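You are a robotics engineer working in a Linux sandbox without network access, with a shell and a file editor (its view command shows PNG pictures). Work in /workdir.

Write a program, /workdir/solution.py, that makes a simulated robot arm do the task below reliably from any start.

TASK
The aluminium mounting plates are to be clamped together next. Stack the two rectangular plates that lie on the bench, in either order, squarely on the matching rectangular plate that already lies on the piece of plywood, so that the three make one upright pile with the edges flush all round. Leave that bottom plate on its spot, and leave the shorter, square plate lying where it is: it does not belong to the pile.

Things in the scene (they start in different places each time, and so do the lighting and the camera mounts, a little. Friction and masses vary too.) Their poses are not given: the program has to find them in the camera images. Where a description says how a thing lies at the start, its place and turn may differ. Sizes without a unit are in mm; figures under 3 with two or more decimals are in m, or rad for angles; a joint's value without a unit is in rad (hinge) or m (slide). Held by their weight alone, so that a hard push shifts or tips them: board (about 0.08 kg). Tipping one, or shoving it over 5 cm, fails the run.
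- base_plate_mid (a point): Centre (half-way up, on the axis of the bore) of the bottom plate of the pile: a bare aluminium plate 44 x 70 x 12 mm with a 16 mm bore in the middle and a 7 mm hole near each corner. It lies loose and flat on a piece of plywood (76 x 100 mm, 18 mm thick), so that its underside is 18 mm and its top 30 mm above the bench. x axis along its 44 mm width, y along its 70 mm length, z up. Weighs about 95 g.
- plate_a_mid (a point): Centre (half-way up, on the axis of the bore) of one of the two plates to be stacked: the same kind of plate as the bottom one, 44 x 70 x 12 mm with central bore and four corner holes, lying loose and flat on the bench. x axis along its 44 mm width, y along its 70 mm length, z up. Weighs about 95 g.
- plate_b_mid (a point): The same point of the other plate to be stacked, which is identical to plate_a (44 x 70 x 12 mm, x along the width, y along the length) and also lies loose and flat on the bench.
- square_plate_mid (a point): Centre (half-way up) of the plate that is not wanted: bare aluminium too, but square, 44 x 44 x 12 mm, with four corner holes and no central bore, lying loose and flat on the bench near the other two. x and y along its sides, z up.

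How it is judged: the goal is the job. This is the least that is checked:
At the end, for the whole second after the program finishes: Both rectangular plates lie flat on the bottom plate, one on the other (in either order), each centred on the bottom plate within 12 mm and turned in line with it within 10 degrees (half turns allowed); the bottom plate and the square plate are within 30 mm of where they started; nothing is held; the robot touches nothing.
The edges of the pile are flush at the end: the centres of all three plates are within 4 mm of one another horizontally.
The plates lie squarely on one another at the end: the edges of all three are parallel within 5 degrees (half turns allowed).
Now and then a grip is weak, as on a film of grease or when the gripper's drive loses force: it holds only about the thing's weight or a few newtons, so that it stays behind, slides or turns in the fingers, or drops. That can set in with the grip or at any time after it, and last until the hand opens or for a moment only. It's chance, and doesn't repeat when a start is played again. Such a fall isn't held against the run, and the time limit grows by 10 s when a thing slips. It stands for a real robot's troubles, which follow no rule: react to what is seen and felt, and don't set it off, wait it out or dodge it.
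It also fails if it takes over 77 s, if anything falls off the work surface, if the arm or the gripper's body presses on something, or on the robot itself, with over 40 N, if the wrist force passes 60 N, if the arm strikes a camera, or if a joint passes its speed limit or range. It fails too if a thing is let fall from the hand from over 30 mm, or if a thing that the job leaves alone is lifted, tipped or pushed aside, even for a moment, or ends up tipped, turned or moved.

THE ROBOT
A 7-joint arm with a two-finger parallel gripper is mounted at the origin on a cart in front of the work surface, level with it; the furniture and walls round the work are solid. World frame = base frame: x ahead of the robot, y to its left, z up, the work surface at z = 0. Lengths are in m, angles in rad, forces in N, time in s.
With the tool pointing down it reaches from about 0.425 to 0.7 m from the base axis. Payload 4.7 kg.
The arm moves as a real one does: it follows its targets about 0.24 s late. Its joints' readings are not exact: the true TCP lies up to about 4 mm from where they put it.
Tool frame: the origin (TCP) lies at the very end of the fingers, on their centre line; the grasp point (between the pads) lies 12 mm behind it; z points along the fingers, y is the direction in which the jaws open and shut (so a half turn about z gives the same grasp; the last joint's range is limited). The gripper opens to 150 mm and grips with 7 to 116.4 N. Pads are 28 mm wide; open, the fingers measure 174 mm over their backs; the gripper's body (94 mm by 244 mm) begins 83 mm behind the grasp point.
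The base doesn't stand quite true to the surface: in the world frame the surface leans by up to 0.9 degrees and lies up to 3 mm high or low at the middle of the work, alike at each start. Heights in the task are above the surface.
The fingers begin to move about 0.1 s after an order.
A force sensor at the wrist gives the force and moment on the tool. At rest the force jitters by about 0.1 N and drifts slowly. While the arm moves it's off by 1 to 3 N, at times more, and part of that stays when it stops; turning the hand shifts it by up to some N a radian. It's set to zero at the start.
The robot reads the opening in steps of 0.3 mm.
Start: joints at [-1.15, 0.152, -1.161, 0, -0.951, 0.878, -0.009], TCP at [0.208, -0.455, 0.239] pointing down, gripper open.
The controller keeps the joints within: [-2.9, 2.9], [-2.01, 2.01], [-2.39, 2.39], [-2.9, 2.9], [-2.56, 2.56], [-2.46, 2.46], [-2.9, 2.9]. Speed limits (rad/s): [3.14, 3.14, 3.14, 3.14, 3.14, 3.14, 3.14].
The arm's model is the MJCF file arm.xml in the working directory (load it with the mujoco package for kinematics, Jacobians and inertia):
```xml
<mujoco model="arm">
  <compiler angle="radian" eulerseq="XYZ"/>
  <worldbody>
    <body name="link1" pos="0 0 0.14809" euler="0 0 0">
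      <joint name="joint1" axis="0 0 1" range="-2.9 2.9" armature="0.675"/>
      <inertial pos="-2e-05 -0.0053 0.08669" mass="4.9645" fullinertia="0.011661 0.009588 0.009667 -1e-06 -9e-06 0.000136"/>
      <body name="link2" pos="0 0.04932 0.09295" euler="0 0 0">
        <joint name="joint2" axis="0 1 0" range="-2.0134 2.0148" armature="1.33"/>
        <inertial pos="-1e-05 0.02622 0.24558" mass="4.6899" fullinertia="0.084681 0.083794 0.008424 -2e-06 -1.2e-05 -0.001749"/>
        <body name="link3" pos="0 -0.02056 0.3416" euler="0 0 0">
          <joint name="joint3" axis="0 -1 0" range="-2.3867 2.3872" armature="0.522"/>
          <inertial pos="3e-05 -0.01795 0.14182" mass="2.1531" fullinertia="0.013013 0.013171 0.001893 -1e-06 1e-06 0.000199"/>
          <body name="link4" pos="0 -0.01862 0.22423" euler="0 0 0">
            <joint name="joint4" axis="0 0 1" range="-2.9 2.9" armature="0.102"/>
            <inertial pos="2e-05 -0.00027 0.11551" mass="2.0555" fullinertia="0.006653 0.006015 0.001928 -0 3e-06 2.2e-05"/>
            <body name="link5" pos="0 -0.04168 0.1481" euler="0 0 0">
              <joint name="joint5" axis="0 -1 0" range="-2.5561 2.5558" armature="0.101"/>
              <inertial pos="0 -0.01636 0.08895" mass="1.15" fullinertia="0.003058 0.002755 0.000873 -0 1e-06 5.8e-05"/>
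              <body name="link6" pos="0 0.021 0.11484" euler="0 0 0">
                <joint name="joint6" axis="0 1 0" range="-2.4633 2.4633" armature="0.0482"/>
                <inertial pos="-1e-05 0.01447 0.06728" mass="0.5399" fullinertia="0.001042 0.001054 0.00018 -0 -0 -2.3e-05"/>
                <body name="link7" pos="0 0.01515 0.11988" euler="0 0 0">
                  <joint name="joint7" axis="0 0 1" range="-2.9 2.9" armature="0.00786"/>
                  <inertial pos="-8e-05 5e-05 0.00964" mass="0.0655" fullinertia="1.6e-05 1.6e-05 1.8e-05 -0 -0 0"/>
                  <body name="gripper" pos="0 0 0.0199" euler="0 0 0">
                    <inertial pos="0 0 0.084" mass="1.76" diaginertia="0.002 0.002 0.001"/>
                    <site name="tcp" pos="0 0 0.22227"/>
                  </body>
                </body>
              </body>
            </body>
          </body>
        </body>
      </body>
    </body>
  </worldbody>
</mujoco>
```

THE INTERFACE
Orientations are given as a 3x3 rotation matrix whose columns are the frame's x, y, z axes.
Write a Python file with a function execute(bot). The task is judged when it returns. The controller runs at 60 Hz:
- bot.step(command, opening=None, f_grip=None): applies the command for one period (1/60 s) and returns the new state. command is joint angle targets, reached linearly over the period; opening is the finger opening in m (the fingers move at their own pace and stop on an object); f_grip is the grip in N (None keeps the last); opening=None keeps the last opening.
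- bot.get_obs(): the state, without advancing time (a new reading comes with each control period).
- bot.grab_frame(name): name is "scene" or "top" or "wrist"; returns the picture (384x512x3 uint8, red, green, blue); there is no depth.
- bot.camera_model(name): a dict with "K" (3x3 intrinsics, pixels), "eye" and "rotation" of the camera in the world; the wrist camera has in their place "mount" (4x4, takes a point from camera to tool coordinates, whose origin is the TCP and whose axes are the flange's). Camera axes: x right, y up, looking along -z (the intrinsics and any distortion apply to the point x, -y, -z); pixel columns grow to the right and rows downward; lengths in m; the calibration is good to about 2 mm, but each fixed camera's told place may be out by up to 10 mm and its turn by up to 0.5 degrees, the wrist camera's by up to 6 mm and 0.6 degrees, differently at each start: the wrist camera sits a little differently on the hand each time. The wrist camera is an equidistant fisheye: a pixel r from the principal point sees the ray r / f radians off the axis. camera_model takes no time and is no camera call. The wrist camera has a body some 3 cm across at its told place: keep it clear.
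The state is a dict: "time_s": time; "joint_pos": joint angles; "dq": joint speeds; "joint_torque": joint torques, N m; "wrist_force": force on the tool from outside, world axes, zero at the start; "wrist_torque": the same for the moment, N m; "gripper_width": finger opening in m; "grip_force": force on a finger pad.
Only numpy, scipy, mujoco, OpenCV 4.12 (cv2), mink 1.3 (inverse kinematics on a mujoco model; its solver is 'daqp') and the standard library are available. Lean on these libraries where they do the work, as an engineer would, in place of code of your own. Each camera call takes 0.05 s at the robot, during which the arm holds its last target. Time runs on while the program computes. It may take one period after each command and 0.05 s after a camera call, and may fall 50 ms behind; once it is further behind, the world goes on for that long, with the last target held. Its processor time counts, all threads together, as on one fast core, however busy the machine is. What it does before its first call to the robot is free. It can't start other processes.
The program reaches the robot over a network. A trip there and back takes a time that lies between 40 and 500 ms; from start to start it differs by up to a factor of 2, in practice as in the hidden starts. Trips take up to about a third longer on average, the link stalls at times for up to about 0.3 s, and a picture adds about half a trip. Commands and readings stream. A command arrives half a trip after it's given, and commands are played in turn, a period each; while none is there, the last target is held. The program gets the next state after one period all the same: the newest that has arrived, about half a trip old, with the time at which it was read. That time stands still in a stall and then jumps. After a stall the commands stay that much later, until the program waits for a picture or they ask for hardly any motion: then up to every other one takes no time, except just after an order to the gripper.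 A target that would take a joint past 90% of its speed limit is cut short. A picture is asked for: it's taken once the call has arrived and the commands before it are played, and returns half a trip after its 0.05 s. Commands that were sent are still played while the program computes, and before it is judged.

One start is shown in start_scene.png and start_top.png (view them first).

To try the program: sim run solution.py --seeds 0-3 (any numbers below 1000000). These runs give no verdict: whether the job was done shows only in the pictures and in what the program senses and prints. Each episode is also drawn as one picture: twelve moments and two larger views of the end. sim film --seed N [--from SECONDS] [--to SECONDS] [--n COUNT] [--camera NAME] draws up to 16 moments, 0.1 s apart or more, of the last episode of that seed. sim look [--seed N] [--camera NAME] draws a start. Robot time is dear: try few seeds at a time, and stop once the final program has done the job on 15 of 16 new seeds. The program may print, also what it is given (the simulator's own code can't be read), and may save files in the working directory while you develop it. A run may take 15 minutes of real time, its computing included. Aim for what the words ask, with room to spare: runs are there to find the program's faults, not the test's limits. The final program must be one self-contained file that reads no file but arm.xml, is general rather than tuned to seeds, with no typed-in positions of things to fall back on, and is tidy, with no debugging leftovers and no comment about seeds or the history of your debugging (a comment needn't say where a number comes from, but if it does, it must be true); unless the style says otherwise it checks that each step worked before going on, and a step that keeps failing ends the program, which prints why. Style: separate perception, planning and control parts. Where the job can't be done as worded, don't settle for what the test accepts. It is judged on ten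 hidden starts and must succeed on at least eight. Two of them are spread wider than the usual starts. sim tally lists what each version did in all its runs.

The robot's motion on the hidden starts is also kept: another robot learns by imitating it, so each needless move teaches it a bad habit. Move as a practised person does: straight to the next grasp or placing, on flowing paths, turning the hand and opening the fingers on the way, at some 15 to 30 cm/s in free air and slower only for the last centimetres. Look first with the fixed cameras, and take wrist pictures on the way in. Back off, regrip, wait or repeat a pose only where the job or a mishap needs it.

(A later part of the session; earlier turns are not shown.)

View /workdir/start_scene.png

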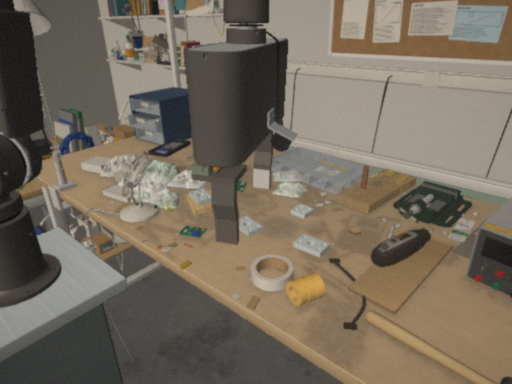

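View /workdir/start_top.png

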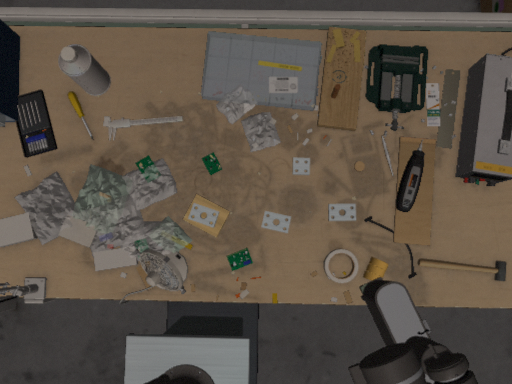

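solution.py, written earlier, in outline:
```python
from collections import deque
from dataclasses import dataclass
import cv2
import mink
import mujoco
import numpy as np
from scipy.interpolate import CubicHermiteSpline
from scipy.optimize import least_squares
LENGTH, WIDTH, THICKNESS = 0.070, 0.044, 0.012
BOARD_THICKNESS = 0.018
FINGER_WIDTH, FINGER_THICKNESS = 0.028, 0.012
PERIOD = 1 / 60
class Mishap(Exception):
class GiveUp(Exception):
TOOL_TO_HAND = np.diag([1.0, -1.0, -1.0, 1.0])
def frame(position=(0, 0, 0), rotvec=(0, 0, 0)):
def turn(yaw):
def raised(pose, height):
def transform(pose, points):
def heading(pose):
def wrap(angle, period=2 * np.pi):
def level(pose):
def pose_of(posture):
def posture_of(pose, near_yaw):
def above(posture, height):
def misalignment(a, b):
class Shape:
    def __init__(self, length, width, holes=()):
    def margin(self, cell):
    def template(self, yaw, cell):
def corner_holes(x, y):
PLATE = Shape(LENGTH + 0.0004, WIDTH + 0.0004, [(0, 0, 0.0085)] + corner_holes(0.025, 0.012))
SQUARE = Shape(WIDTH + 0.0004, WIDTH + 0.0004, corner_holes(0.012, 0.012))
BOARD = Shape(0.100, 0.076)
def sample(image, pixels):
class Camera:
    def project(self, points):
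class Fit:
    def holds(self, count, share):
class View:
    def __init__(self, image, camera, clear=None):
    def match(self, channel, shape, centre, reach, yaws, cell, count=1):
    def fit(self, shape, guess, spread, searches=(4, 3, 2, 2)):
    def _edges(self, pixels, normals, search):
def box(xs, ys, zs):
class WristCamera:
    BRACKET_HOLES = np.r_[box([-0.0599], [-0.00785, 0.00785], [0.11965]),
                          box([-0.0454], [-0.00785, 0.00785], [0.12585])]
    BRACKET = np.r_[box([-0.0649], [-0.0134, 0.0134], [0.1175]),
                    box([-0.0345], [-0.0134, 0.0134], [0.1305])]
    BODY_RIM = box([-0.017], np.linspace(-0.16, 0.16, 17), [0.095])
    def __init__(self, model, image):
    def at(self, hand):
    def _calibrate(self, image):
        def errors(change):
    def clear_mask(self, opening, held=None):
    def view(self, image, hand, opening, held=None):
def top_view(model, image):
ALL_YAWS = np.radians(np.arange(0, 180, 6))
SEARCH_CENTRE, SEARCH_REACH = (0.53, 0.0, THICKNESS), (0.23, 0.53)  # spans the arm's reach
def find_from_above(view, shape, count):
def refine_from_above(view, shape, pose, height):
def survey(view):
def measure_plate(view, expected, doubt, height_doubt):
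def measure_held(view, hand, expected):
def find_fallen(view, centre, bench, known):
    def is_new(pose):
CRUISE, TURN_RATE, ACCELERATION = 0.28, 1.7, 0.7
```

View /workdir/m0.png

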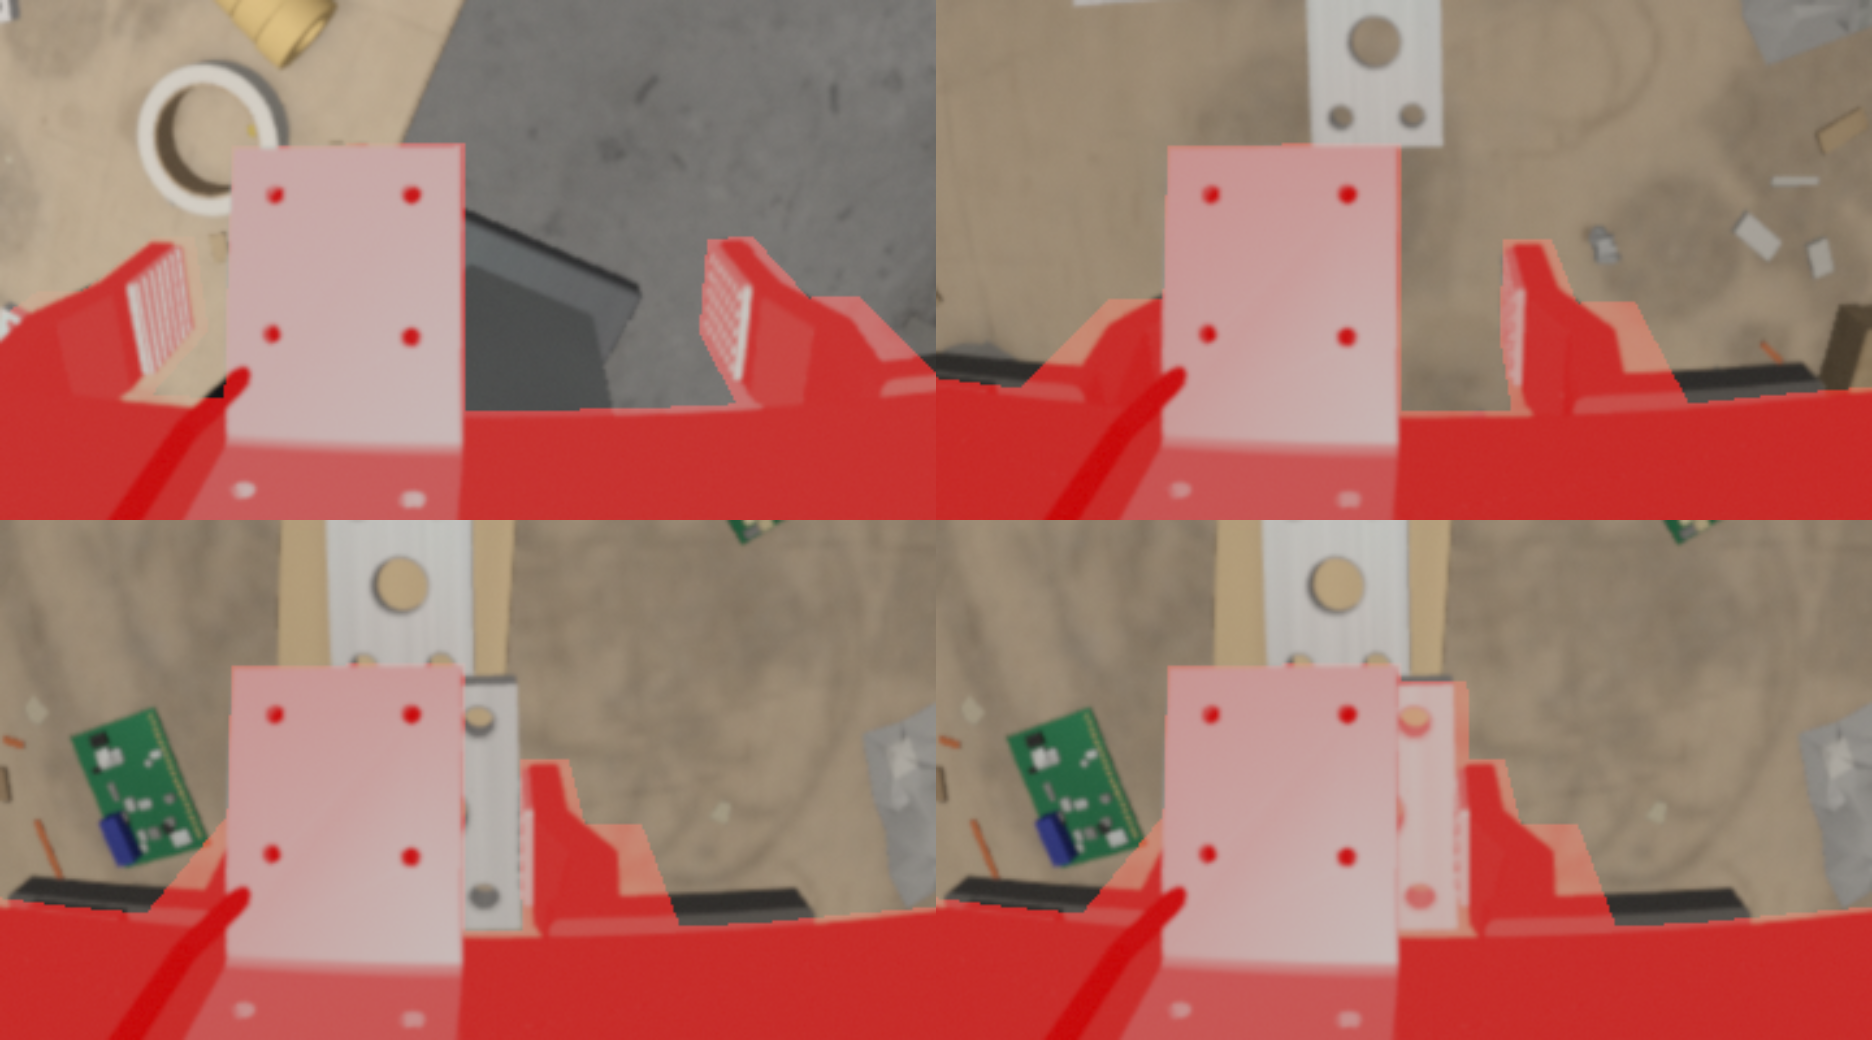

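```bash
cd /workdir; cat > dev/tail.py <<'E'

# ---- development recorder
import pickle as _pk, time as _tm, zlib as _zl
np.set_printoptions(precision=1,suppress=True,linewidth=170)
_D={'im':[],'log':[],'ev':[]}
FAULT=globals().get('FAULT')
class _Rec:
    def __init__(s,b): s.b=b; s.camera_model=b.camera_model; s.get_obs=b.get_obs; s.arm=None
    def step(s,q,opening=None,f_grip=None):
        if FAULT: opening,f_grip=FAULT(s,opening,f_grip)
        o=s.b.step(q,opening=opening,f_grip=f_grip); _D['log'].append(dict(o,cmd=q,op=opening)); return o
    def grab_frame(s,n):
        a=s.b.get_obs(); im=s.b.grab_frame(n); _D['im'].append(dict(n=n,im=im,pre=a,post=s.b.get_obs(),i=len(_D['log']))); return im
def _spy(name):
    f=globals()[name]
    def g(*a):
        r=f(*a); v=a[0]; _D['ev'].append((name,len(_D['im'])-1,v.camera,v.clear.astype(np.uint8),a[1:],r))
        e=a[2] if name=='measure_held' else a[1]
        if name=='find_fallen': print('  ',name,None if r is None else (r[:3,3]*1e3,np.degrees(np.arccos(min(1,r[2,2])))))
        else: print(f"   {_D['im'][-1]['post']['time_s']:.1f}",name,None if r is None else f"{r[:3,3]*1e3} d={(r-e)[:3,3]*1e3} {np.degrees(wrap(heading(r)-heading(e),np.pi)):.1f}",_last[0].agreeing,_last[0].visible)
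        return r
    globals()[name]=g
for _n in('measure_plate','measure_held','find_fallen'): _spy(_n)
_last=[None];_fit=View.fit
def _f(*a,**k): _last[0]=_fit(*a,**k); return _last[0]
View.fit=_f
_land=Arm.land
def _l(s,w,**k):
    r=_land(s,w,**k); print(f"   {s.state['time_s']:.1f} land",r,(s.position()-w[-1].posture[:3])*1e3); return r
Arm.land=_l
def execute(bot):
    b=_Rec(bot);_D['cams']={n:bot.camera_model(n) for n in('top','wrist')}
    try:
        j=Job(b,mujoco.MjModel.from_xml_path('arm.xml'));b.job=j;first=j.pile[0].pose.copy();sq=j.fixtures[1:]
        _D['mount']=j.camera.mount;print('   mount',j.camera.mount[:3,3]*1e3,_D['cams']['wrist']['mount'][:3,3]*1e3,_D['cams']['wrist']['K'][[0,0,1],[0,2,2]])
        try: j.run()
        except GiveUp as e: print('GIVEUP',e)
        a=j.arm;print('   done at',a.state['time_s']);_D['end']=len(_D['log'])
        a.move([Waypoint(above(a.target,.04),.03),Waypoint(np.r_[.35,-.42,.2,a.target[3]-.7,0,0])]);a.settle(.03)
        v=j.look_from_above();p=refine_from_above(v,PLATE,raised(first,.024),.054);_D['truth']=(first,p)
        print('   TOPCHECK',(p-first)[:2,3]*1e3,round(np.degrees(wrap(heading(p)-heading(first),np.pi)),1),'square',[misalignment(refine_from_above(v,SQUARE,s,.012),s)[0]*1e3 for _,s in sq])
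    finally:
        k=_zl.crc32(_D['cams']['top']['eye'].tobytes())%10000;print('   id',k);_pk.dump(_D,open(f'dev/r{k}.pkl','wb'))
E
cat solution.py dev/tail.py > devrun.py; sim run devrun.py --seeds 1-2
```

```text
seed 1: ran (31.94 s, 0.55 s of it while the program computed)
  peaks (forces smoothed over 0.04 s; joint_speed as a share of its limit): {'wrist_N': 13.73, 'joint_speed': 0.43}
  printed:
       mount [-80.9  25.1 202.8] [ -78.8  -22.2 -202.4] [297.3 256.3 189.5]
       2.4 measure_plate [ 490.2 -441.1   18.6] d=[ 10.6 -11.6   6.6] -0.2 160 160
       3.6 land False [-1.8 -6.   4.9]
       6.3 measure_held [ 0.3 -0.4  7. ] d=[ 0.8 -0.4 -0.5] 0.2 58 60
       6.3 measure_plate [417.3 -64.7  34.7] d=[-3.8  2.1 -1.9] -0.7 149 168
       7.7 land True [0.5 0.3 0.5]
       8.0 measure_plate [418.  -64.9  45.8] d=[ 0.2 -0.5 -0.9] 0.0 83 85
       10.4 measure_plate [ 416.6 -290.2   19. ] d=[0.2 1.7 0.4] -0.5 153 161
       11.4 land False [-0.1  0.   2.6]
       14.0 measure_held [ 0.  -0.4  7.4] d=[ 0.1 -0.4 -0.6] 0.1 55 60
       14.0 measure_plate [418.  -63.8  46.4] d=[-0.1  1.1  0.6] 0.0 139 157
       16.3 land False [ 0.1 -0.  -5. ]
    16.3 s: the plate found nothing to rest on
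       20.2 land False [ 0.1 -0.4 -5. ]
       find_fallen (array([ 417. , -291.3,   20.6]), np.float64(0.4320747989908976))
       23.3 land False [-0.  -0.2  2.2]
       26.0 measure_held [-0.1 -0.6  6.5] d=[-0.2 -0.6 -1.6] 0.3 59 60
       26.0 measure_plate [417.8 -63.8  46.6] d=[-0.2 -0.   0.2] -0.4 103 114
       27.1 land True [0.2 0.2 1.7]
       27.4 measure_plate [418.3 -64.6  58. ] d=[ 0.6 -0.6 -0.6] -0.1 84 85
       28.4 measure_plate [417.9 -64.6  59. ] d=[-0.3  0.   1. ] 0.1 162 163
    Stacked: centres within 1.0 mm, edges within 0.4 degrees.
       done at 28.4417
       TOPCHECK [0.4 1. ] -0.7 square [np.float64(0.03176327055009581)]
       id 9722
seed 2: ran (18.92 s, 0.3 s of it while the program computed)
  peaks (forces smoothed over 0.04 s; joint_speed as a share of its limit): {'wrist_N': 10.37, 'joint_speed': 0.39}
  printed:
       mount [-83.   20.4 204.7] [ -78.8  -22.2 -202.4] [297.3 256.3 189.5]
       2.0 measure_plate [ 483.1 -403.4   15.7] d=[-4.2 -2.4  3.7] -0.4 129 129
       3.1 land False [-1.5 -3.5  3.5]
       6.0 measure_held [ 2.2 -0.2  7.5] d=[ 1.1 -0.2 -0.2] -0.1 44 48
       6.0 measure_plate [483.6 -62.2  33.7] d=[-1.9  2.4 -0. ] -0.3 162 163
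       7.7 land True [ 0.   0.1 -1.6]
       8.0 measure_plate [484.9 -61.2  45.8] d=[1.2 0.8 0.1] 0.3 65 72
       9.3 measure_plate [ 610.4 -275.8   15.1] d=[-1.9  0.9 -0.7] -0.0 129 145
       10.5 land False [ 3.2 -1.1  5.4]
       12.3 measure_held [-0.8 -0.2  7.1] d=[-1.1 -0.2 -0.2] -0.1 49 49
       12.3 measure_plate [484.6 -60.1  46. ] d=[-0.3  1.1  0.1] -0.3 149 154
       14.1 land True [ 0.9 -0.2 -0.7]
       14.4 measure_plate [485.7 -61.1  58.2] d=[0.8 0.3 0.2] 0.2 67 74
       15.5 measure_plate [485.  -61.2  58.7] d=[-0.7 -0.1  0.5] 0.0 135 139
    Stacked: centres within 2.3 mm, edges within 0.2 degrees.
       done at 15.475
       TOPCHECK [2.3 2.1] -0.1 square [np.float64(0.05445745717227331)]
       id 489
seed 1 drawn, picture: /workdir/pics/film_4_1.png
seed 2 drawn, picture: /workdir/pics/film_4_2.png
2 run
```

View /workdir/pics/film_4_2.png

```bash
cd /workdir; cat > dev/show.py <<'E'
import sys;sys.path.insert(0,'.')
import pickle
from solution import *
import __main__
np.set_printoptions(precision=1,suppress=True,linewidth=170)
m=mujoco.MjModel.from_xml_path('arm.xml');d=mujoco.MjData(m)
def fk(q):
    d.qpos[:]=q;mujoco.mj_kinematics(m,d);M=np.eye(4);M[:3,:3]=d.site_xmat[0].reshape(3,3);M[:3,3]=d.site_xpos[0];return M@TOOL_TO_HAND
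class U(pickle.Unpickler):
    def find_class(s,mod,n): return Camera if n=='Camera' else super().find_class(mod,n)
def load(k): return U(open(f'dev/r{k}.pkl','rb')).load()
if __name__=='__main__':
    D=load(sys.argv[1])
    for a,b in zip(sys.argv[2::2],sys.argv[3::2]):
      for l in D['log'][::3]:
        if float(a)<l['time_s']<float(b):
            c=fk(l['cmd'])[:3,3]*1e3;print(f"{l['time_s']:.2f}",c,fk(l['joint_pos'])[:3,3]*1e3-c,l['wrist_force'],round(l['gripper_width']*1e3,1),round(l['grip_force'],1))
E
python dev/show.py 9722 2.8 4.6 14 16.4; echo; python dev/show.py 489 6 8.2
```

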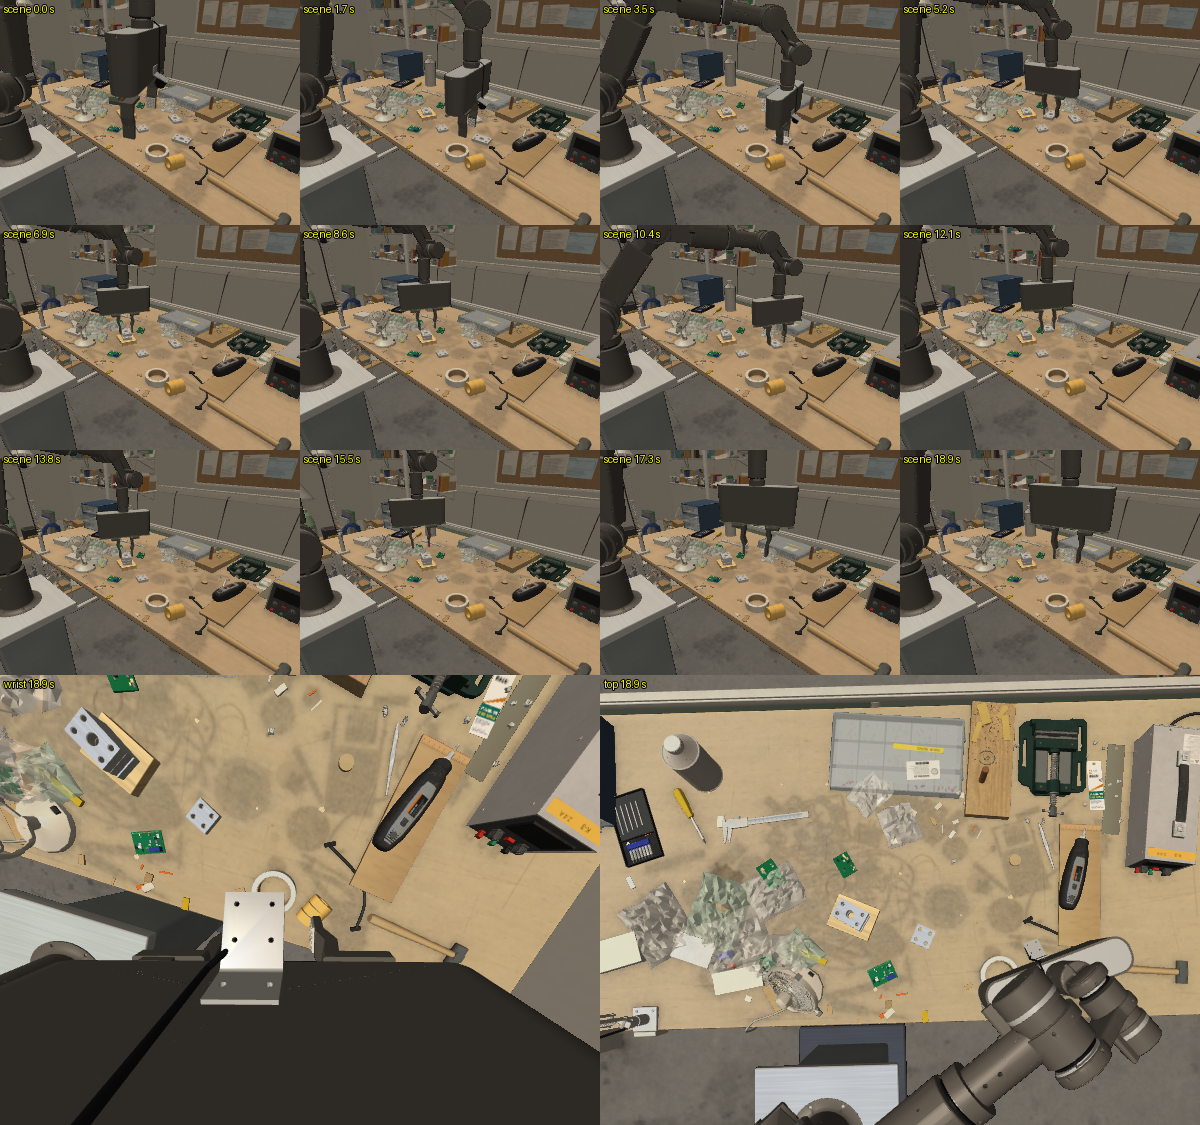

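```text
2.84 [ 489.3 -440.9   34.2] [-34.    1.9  24.3] [4.  2.6 3.9] 62.1 0.0
2.89 [ 490. -441.   29.] [-27.    2.1  26.6] [4.3 3.9 4.3] 62.1 0.0
2.94 [ 490.2 -441.1   24.7] [-20.1   1.8  26.9] [2.1 1.1 4.2] 62.1 0.0
2.99 [ 490.2 -441.1   21.1] [-13.7   1.5  25.7] [ 0.3 -0.5  3.1] 62.1 0.0
3.04 [ 490.2 -441.1   18.2] [-8.   1.1 23.4] [ 0.7 -1.1  2.6] 62.1 0.0
3.09 [ 490.2 -441.1   15.8] [-4.   1.6 20.9] [ 2.2 -0.6  2.2] 62.1 0.0
3.14 [ 490.2 -441.1   13.9] [-2.4  3.5 18.3] [1.4 0.8 3.1] 62.1 0.0
3.19 [ 490.2 -441.1   12.3] [-1.1  4.4 15.6] [2.7 2.  1.7] 62.1 0.0
3.24 [ 490.2 -441.1   11. ] [-0.7  3.2 13.8] [0.6 0.5 1.9] 62.1 0.0
3.29 [ 490.2 -441.1   10.4] [-0.1  1.2 12.2] [1.2 0.6 2.4] 62.1 0.0
3.34 [ 490.2 -441.1   10.1] [ 0.2 -1.  10.8] [1.  0.3 2.6] 62.1 0.0
3.39 [ 490.2 -441.1   10.1] [ 0.1 -2.9  9.3] [1.4 0.3 2.8] 62.1 0.0
3.44 [ 490.2 -441.1   10.1] [-0.3 -4.8  8.2] [1.4 0.2 3.7] 62.1 0.0
3.49 [ 490.2 -441.1   10.1] [-1.2 -6.6  7. ] [ 1.  -0.6  3.2] 62.1 0.0
3.54 [ 490.2 -441.1   10.1] [-2.  -6.6  5.4] [-1.  -1.7  2.5] 62.1 0.0
3.59 [ 490.2 -441.1   10.1] [-1.3 -4.7  3.9] [1.1 0.6 2.2] 62.1 0.0
3.64 [ 490.2 -441.1   10.1] [-1.1 -3.4  2.8] [ 0.2 -0.9  2.1] 62.1 0.0
3.69 [ 490.2 -441.1   10.1] [-1.  -2.6  2.1] [ 0.  -0.5  2.7] 62.1 0.0
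3.74 [ 490.2 -441.1   10.1] [-0.9 -2.2  1.6] [1.5 0.6 3. ] 59.6 0.0
3.79 [ 490.2 -441.1   10.1] [-0.9 -2.   1.2] [1.6 0.9 2.9] 51.7 0.0
3.84 [ 490.2 -441.1   10.1] [-1.  -1.8  1. ] [1.1 0.4 4.2] 43.4 45.2
3.89 [ 490.2 -441.1   11.1] [-0.9 -1.6  0. ] [ 0.6 -0.2  4.8] 43.4 45.0
3.94 [ 490.2 -441.1   13.6] [-0.7 -1.5 -2.6] [ 0.2 -0.5  5. ] 43.4 45.0
3.99 [ 490.2 -441.1   18. ] [-0.5 -1.3 -6.9] [ 0.1 -0.5  5.4] 43.4 45.0
4.04 [ 490.2 -441.1   24.1] [ -0.4  -1.2 -13.1] [ 0.4 -0.2  5.5] 43.4 45.0
4.09 [ 490.2 -441.    32. ] [ -0.3  -1.1 -21. ] [ 0.4 -0.2  5.4] 43.4 45.0
4.14 [ 490.1 -440.7   41.5] [ -0.2  -1.4 -30.4] [ 0.4 -0.3  5.5] 43.4 45.0
4.19 [ 489.7 -438.7   49.7] [  0.2  -3.4 -38.6] [ 0.5 -0.7  5. ] 43.4 45.0
4.24 [ 489.  -435.1   55.4] [ -0.2  -5.7 -44. ] [ 2.1 -1.2 -0.9] 43.4 45.0
4.29 [ 488.  -430.3   59. ] [ -2.   -7.8 -44.4] [ 1.   0.6 -1.7] 43.4 45.0
4.34 [ 486.7 -423.9   60.8] [ -2.6 -11.9 -38.8] [0.3 0.6 0.8] 43.4 45.0
4.39 [ 485.2 -416.2   61.1] [  0.1 -19.6 -30. ] [0.4 0.2 3.3] 43.4 45.0
4.44 [ 483.4 -407.2   61.1] [  4.9 -29.4 -21.4] [ 0.7 -0.7  3.6] 43.4 45.0
4.49 [ 481.4 -397.3   61.1] [  9.4 -38.7 -13.9] [ 2.  -0.6  2.8] 43.4 45.0
4.54 [ 479.4 -387.4   61.1] [ 12.  -45.4  -7. ] [ 2.4 -1.3  3.9] 43.4 45.0
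4.59 [ 477.4 -377.6   61.1] [ 13.6 -50.1  -1.9] [ 1.6 -1.5  4.7] 43.4 45.0
14.01 [417.7 -97.   69.6] [  1.5 -22.1   2. ] [0.2 1.  1.8] 43.7 24.8
14.06 [417.7 -91.6  69.2] [  1.3 -20.8   2. ] [-0.2  0.9  2.1] 43.7 24.8
14.11 [417.8 -84.5  68.6] [  1.4 -21.7   2.3] [-0.   1.   2.2] 43.7 24.8
14.16 [417.9 -77.9  67.9] [  1.7 -22.5   2.7] [0.5 1.9 2.7] 43.7 24.8
14.21 [417.9 -72.6  66.6] [  1.4 -24.5   3.7] [-0.3 -0.5  2.6] 43.7 24.8
14.26 [418.  -68.7  64.6] [  0.7 -26.2   5.3] [-0.2 -0.1  2.7] 43.7 24.8
14.31 [418.  -66.1  62. ] [ -0.  -26.3   7.3] [-0.1  1.   2.3] 43.7 24.8
14.36 [418.  -64.8  59.4] [ -0.6 -25.1   9.2] [-0.8 -1.4  2.5] 43.7 24.8
14.41 [418.  -64.3  57. ] [ -0.4 -20.   10.6] [-0.5 -0.1  2.9] 43.7 24.8
14.46 [418.  -64.3  55. ] [ -0.3 -14.   11.1] [-0.3 -0.4  1.8] 43.7 24.8
14.51 [418.  -64.3  54.4] [-0.8 -8.3  9.8] [-0.5  0.3  1.5] 43.7 24.8
14.56 [418.  -64.3  54.4] [-1.2 -3.   7.8] [-0.4  2.5  1.5] 43.7 24.8
14.61 [418.  -64.3  54.4] [-1.4 -0.7  6. ] [-0.4  2.5  1.9] 43.7 24.8
14.66 [418.  -64.3  54.4] [-1.  -1.1  4.7] [0.2 0.9 1.8] 43.7 24.8
14.71 [418.  -64.3  54.4] [-0.6 -1.3  3.9] [-0.   0.6  2.1] 43.7 24.8
14.76 [418.  -64.3  54.4] [-0.2 -1.2  3.2] [0.2 1.  1.9] 43.7 24.8
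14.81 [418.  -64.3  54.4] [-0.1 -1.   2.8] [0.  1.2 1.9] 43.7 24.8
14.86 [418.  -64.3  54.4] [ 0.1 -0.8  2.5] [0.1 1.1 2.3] 43.7 24.8
14.91 [418.  -64.3  54.4] [ 0.3 -0.7  2.2] [-0.1  1.   2.4] 43.7 24.8
14.96 [418.  -64.3  54.4] [ 0.4 -0.6  1.9] [0.2 1.  2.1] 43.7 24.8
15.01 [418.  -64.3  53.8] [ 0.3 -0.5  2. ] [-0.   0.8  2.2] 43.7 24.8
15.06 [418.  -64.3  52.4] [ 0.1 -0.4  3. ] [0.1 1.2 2.1] 43.7 24.8
15.11 [418.  -64.3  51.5] [ 0.1 -0.3  3.7] [-0.   0.9  2.1] 43.7 24.8
15.16 [418.  -64.3  50.9] [ 0.2 -0.3  3.9] [-0.   1.   2.5] 43.7 24.8
15.21 [418.  -64.3  50.7] [ 0.2 -0.2  3.6] [-0.   0.8  2.1] 43.7 24.8
15.26 [418.  -64.3  50.4] [ 0.1 -0.2  3.2] [0.  1.2 2. ] 43.7 24.8
15.31 [418.  -64.3  50. ] [-0.  -0.1  2.8] [-0.1  1.2  1.8] 43.7 24.8
15.36 [418.  -64.3  49.7] [-0.  -0.1  2.6] [0.1 0.9 3.5] 43.7 24.8
15.41 [418.  -64.3  49.3] [ 0.  -0.1  2.6] [-0.1  0.9  4.3] 43.7 24.8
15.46 [418.  -64.3  49. ] [ 0.1 -0.1  2.5] [-0.5  1.   5.7] 43.7 24.8
15.51 [418.  -64.3  48.6] [ 0.1 -0.1  2.6] [-0.7  1.2  6.3] 43.7 24.8
15.56 [418.  -64.3  48.3] [ 0.1 -0.1  2.5] [-0.6  1.   5.9] 43.7 24.8
15.61 [418.  -64.3  47.9] [ 0.1 -0.1  2.5] [-0.7  1.1  5.9] 43.7 24.8
15.66 [418.  -64.3  47.6] [ 0.1 -0.1  2.5] [-0.7  1.2  5.9] 43.7 24.8
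15.71 [418.  -64.3  47.2] [ 0.1 -0.   2.5] [-0.9  1.1  5.8] 43.7 24.8
15.76 [418.  -64.3  46.9] [ 0.1 -0.   2.5] [-0.7  1.2  5.7] 43.7 24.8
15.81 [418.  -64.3  46.5] [ 0.1 -0.   2.5] [-0.6  1.2  5.8] 43.7 24.8
15.86 [418.  -64.3  46.2] [ 0.1 -0.   2.4] [-0.8  1.1  5.9] 43.7 24.8
15.91 [418.  -64.3  45.8] [ 0.1 -0.   2.4] [-0.7  1.2  5.9] 43.7 24.8
15.96 [418.  -64.3  45.5] [ 0.1 -0.   2.4] [-0.8  1.   6.1] 43.7 24.8
16.01 [418.  -64.3  45.1] [ 0.1 -0.   2.4] [-0.7  0.9  6. ] 43.7 24.8
16.06 [418.  -64.3  45. ] [ 0.1 -0.   2.2] [-0.7  0.9  5.7] 43.7 24.8
16.11 [418.  -64.3  45. ] [ 0.1 -0.   1.9] [-0.9  0.8  5.9] 43.7 24.8
16.16 [418.  -64.3  45. ] [ 0.1 -0.   1.5] [-0.7  1.2  5.9] 43.7 24.8
16.21 [418.  -64.3  45. ] [ 0.1 -0.   1.2] [-0.7  1.   5.8] 43.7 24.8
16.26 [418.  -64.3  45. ] [ 0.1 -0.   1. ] [-0.6  1.1  6. ] 43.7 24.8
16.31 [418.  -64.3  45.9] [ 0.1 -0.  -0.1] [-0.6  1.1  5.9] 43.7 24.8
16.36 [418.  -64.3  48.5] [ 0.1 -0.  -2.8] [-0.6  1.1  5.9] 43.7 24.8

6.07 [ 481.6 -103.4   57.8] [ -1.4 -24.4   1.7] [-0.5  0.4  2.4] 43.7 45.0
6.12 [482.  -98.   57.4] [ -1.1 -22.6   1.8] [0.1 0.2 1.7] 43.7 45.0
6.17 [482.6 -90.8  56.8] [ -0.9 -22.8   2.1] [0.2 0.1 2.2] 43.7 45.0
6.22 [483.2 -82.6  56.1] [ -0.8 -24.5   2.5] [ 0.4 -0.1  1.8] 43.7 45.0
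6.27 [483.8 -75.8  55.2] [ -1.  -26.7   3.2] [ 0.6 -0.1  1.9] 43.7 45.0
6.32 [484.2 -70.3  53.8] [ -1.6 -29.6   4.1] [ 0.3 -0.4  2. ] 43.7 45.0
6.37 [484.5 -66.1  51.9] [ -2.1 -31.2   5.4] [0.1 0.2 1.9] 43.7 45.0
6.42 [484.7 -63.1  49.6] [ -2.6 -31.4   7.1] [-0.2 -2.4  2. ] 43.7 45.0
6.47 [484.9 -61.3  47.1] [ -2.7 -28.8   8.8] [ 0.2 -1.6  2.3] 43.7 45.0
6.52 [484.9 -60.6  44.7] [ -1.9 -21.3  10.1] [2.1 5.2 2.8] 43.7 45.0
6.57 [484.9 -60.4  42.6] [ -1.8 -14.7  10.6] [1.7 3.3 1.7] 43.7 45.0
6.62 [484.9 -60.4  41.4] [-1.9 -8.3 10.2] [0.3 1.3 1.5] 43.7 45.0
6.67 [484.9 -60.4  41.4] [-1.5 -2.4  8.7] [-0.1  4.5  1.1] 43.7 45.0
6.72 [484.9 -60.4  41.4] [-0.8 -1.   7.4] [ 0.7 -0.4  1.2] 43.7 45.0
6.77 [484.9 -60.4  41.4] [-0.3 -1.1  6.4] [ 0.8 -0.9  1.5] 43.7 45.0
6.82 [484.9 -60.4  41.4] [ 0.1 -1.1  5.5] [ 0.8 -0.5  2.5] 43.7 45.0
6.87 [484.9 -60.4  41.4] [ 0.3 -0.9  4.3] [ 0.8 -0.2  2.2] 43.7 45.0
6.92 [484.9 -60.4  41.4] [ 0.1 -0.7  3.3] [0.3 0.1 2.2] 43.7 45.0
6.97 [484.9 -60.4  39.9] [ 0.  -0.5  3.9] [ 0.3 -0.1  1.8] 43.7 45.0
7.02 [484.9 -60.4  38.9] [ 0.1 -0.5  4.3] [ 0.4 -0.1  2. ] 43.7 45.0
7.07 [484.9 -60.4  38.3] [ 0.2 -0.4  4.4] [ 0.3 -0.1  2.2] 43.7 45.0
7.12 [484.9 -60.4  38.1] [ 0.2 -0.4  3.9] [ 0.7 -0.1  2.2] 43.7 45.0
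7.17 [484.9 -60.4  37.7] [ 0.1 -0.3  3.4] [ 0.5 -0.   2. ] 43.7 45.0
7.22 [484.9 -60.4  37.4] [-0.  -0.2  2.9] [0.3 0.  1.9] 43.7 45.0
7.27 [484.9 -60.4  37. ] [-0.1 -0.1  2.6] [ 0.2 -0.2  2.2] 43.7 45.0
7.32 [484.9 -60.4  36.7] [-0.1 -0.1  2.3] [-0.2 -0.2  1.9] 43.7 45.0
7.37 [484.9 -60.4  36.3] [-0.  -0.   2.2] [0.1 0.  2. ] 43.7 45.0
7.42 [484.9 -60.4  36. ] [-0.  -0.   2.1] [ 0.4 -0.1  1.9] 43.7 45.0
7.47 [484.9 -60.4  35.6] [0. 0. 2.] [ 0.3 -0.1  2. ] 43.7 45.0
7.52 [484.9 -60.4  35.3] [0.  0.1 2. ] [0.4 0.  1.9] 43.7 45.0
7.57 [484.9 -60.4  34.9] [0.  0.1 1.9] [ 0.3 -0.   2.7] 43.7 45.0
7.62 [484.9 -60.4  34.6] [0.  0.1 2.2] [-0.1 -0.   4.6] 43.7 45.0
7.67 [484.9 -60.4  34.2] [0.  0.1 2.4] [-0.3  0.2  6.9] 43.7 45.0
7.72 [484.9 -60.4  36.6] [ 0.   0.1 -0. ] [-0.7  0.2  8.5] 43.7 45.0
7.77 [484.9 -60.4  36.6] [ 0.   0.1 -0.1] [-1.   0.2 10.3] 43.7 45.0
7.82 [484.9 -60.4  36.6] [ 0.   0.1 -0.1] [-0.9  0.2 10.4] 43.7 45.0
7.87 [484.9 -60.4  36.6] [ 0.5  0.1 -0.5] [ 0.4 -0.1  3.2] 47.2 0.0
8.03 [484.9 -60.4  37.3] [ 0.6  0.  -1.3] [ 0.1 -0.1  2.6] 61.5 0.0
8.08 [484.9 -60.4  39.1] [ 0.3  0.1 -2.9] [-0.7  0.2  3.6] 61.8 0.0
8.13 [484.9 -60.4  42.9] [ 0.7  0.  -6.7] [ 0.8 -0.   3.3] 61.8 0.0
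8.18 [484.9 -60.4  48.4] [  0.4   0.1 -12.3] [ 0.3 -0.3  3.1] 62.1 0.0
```

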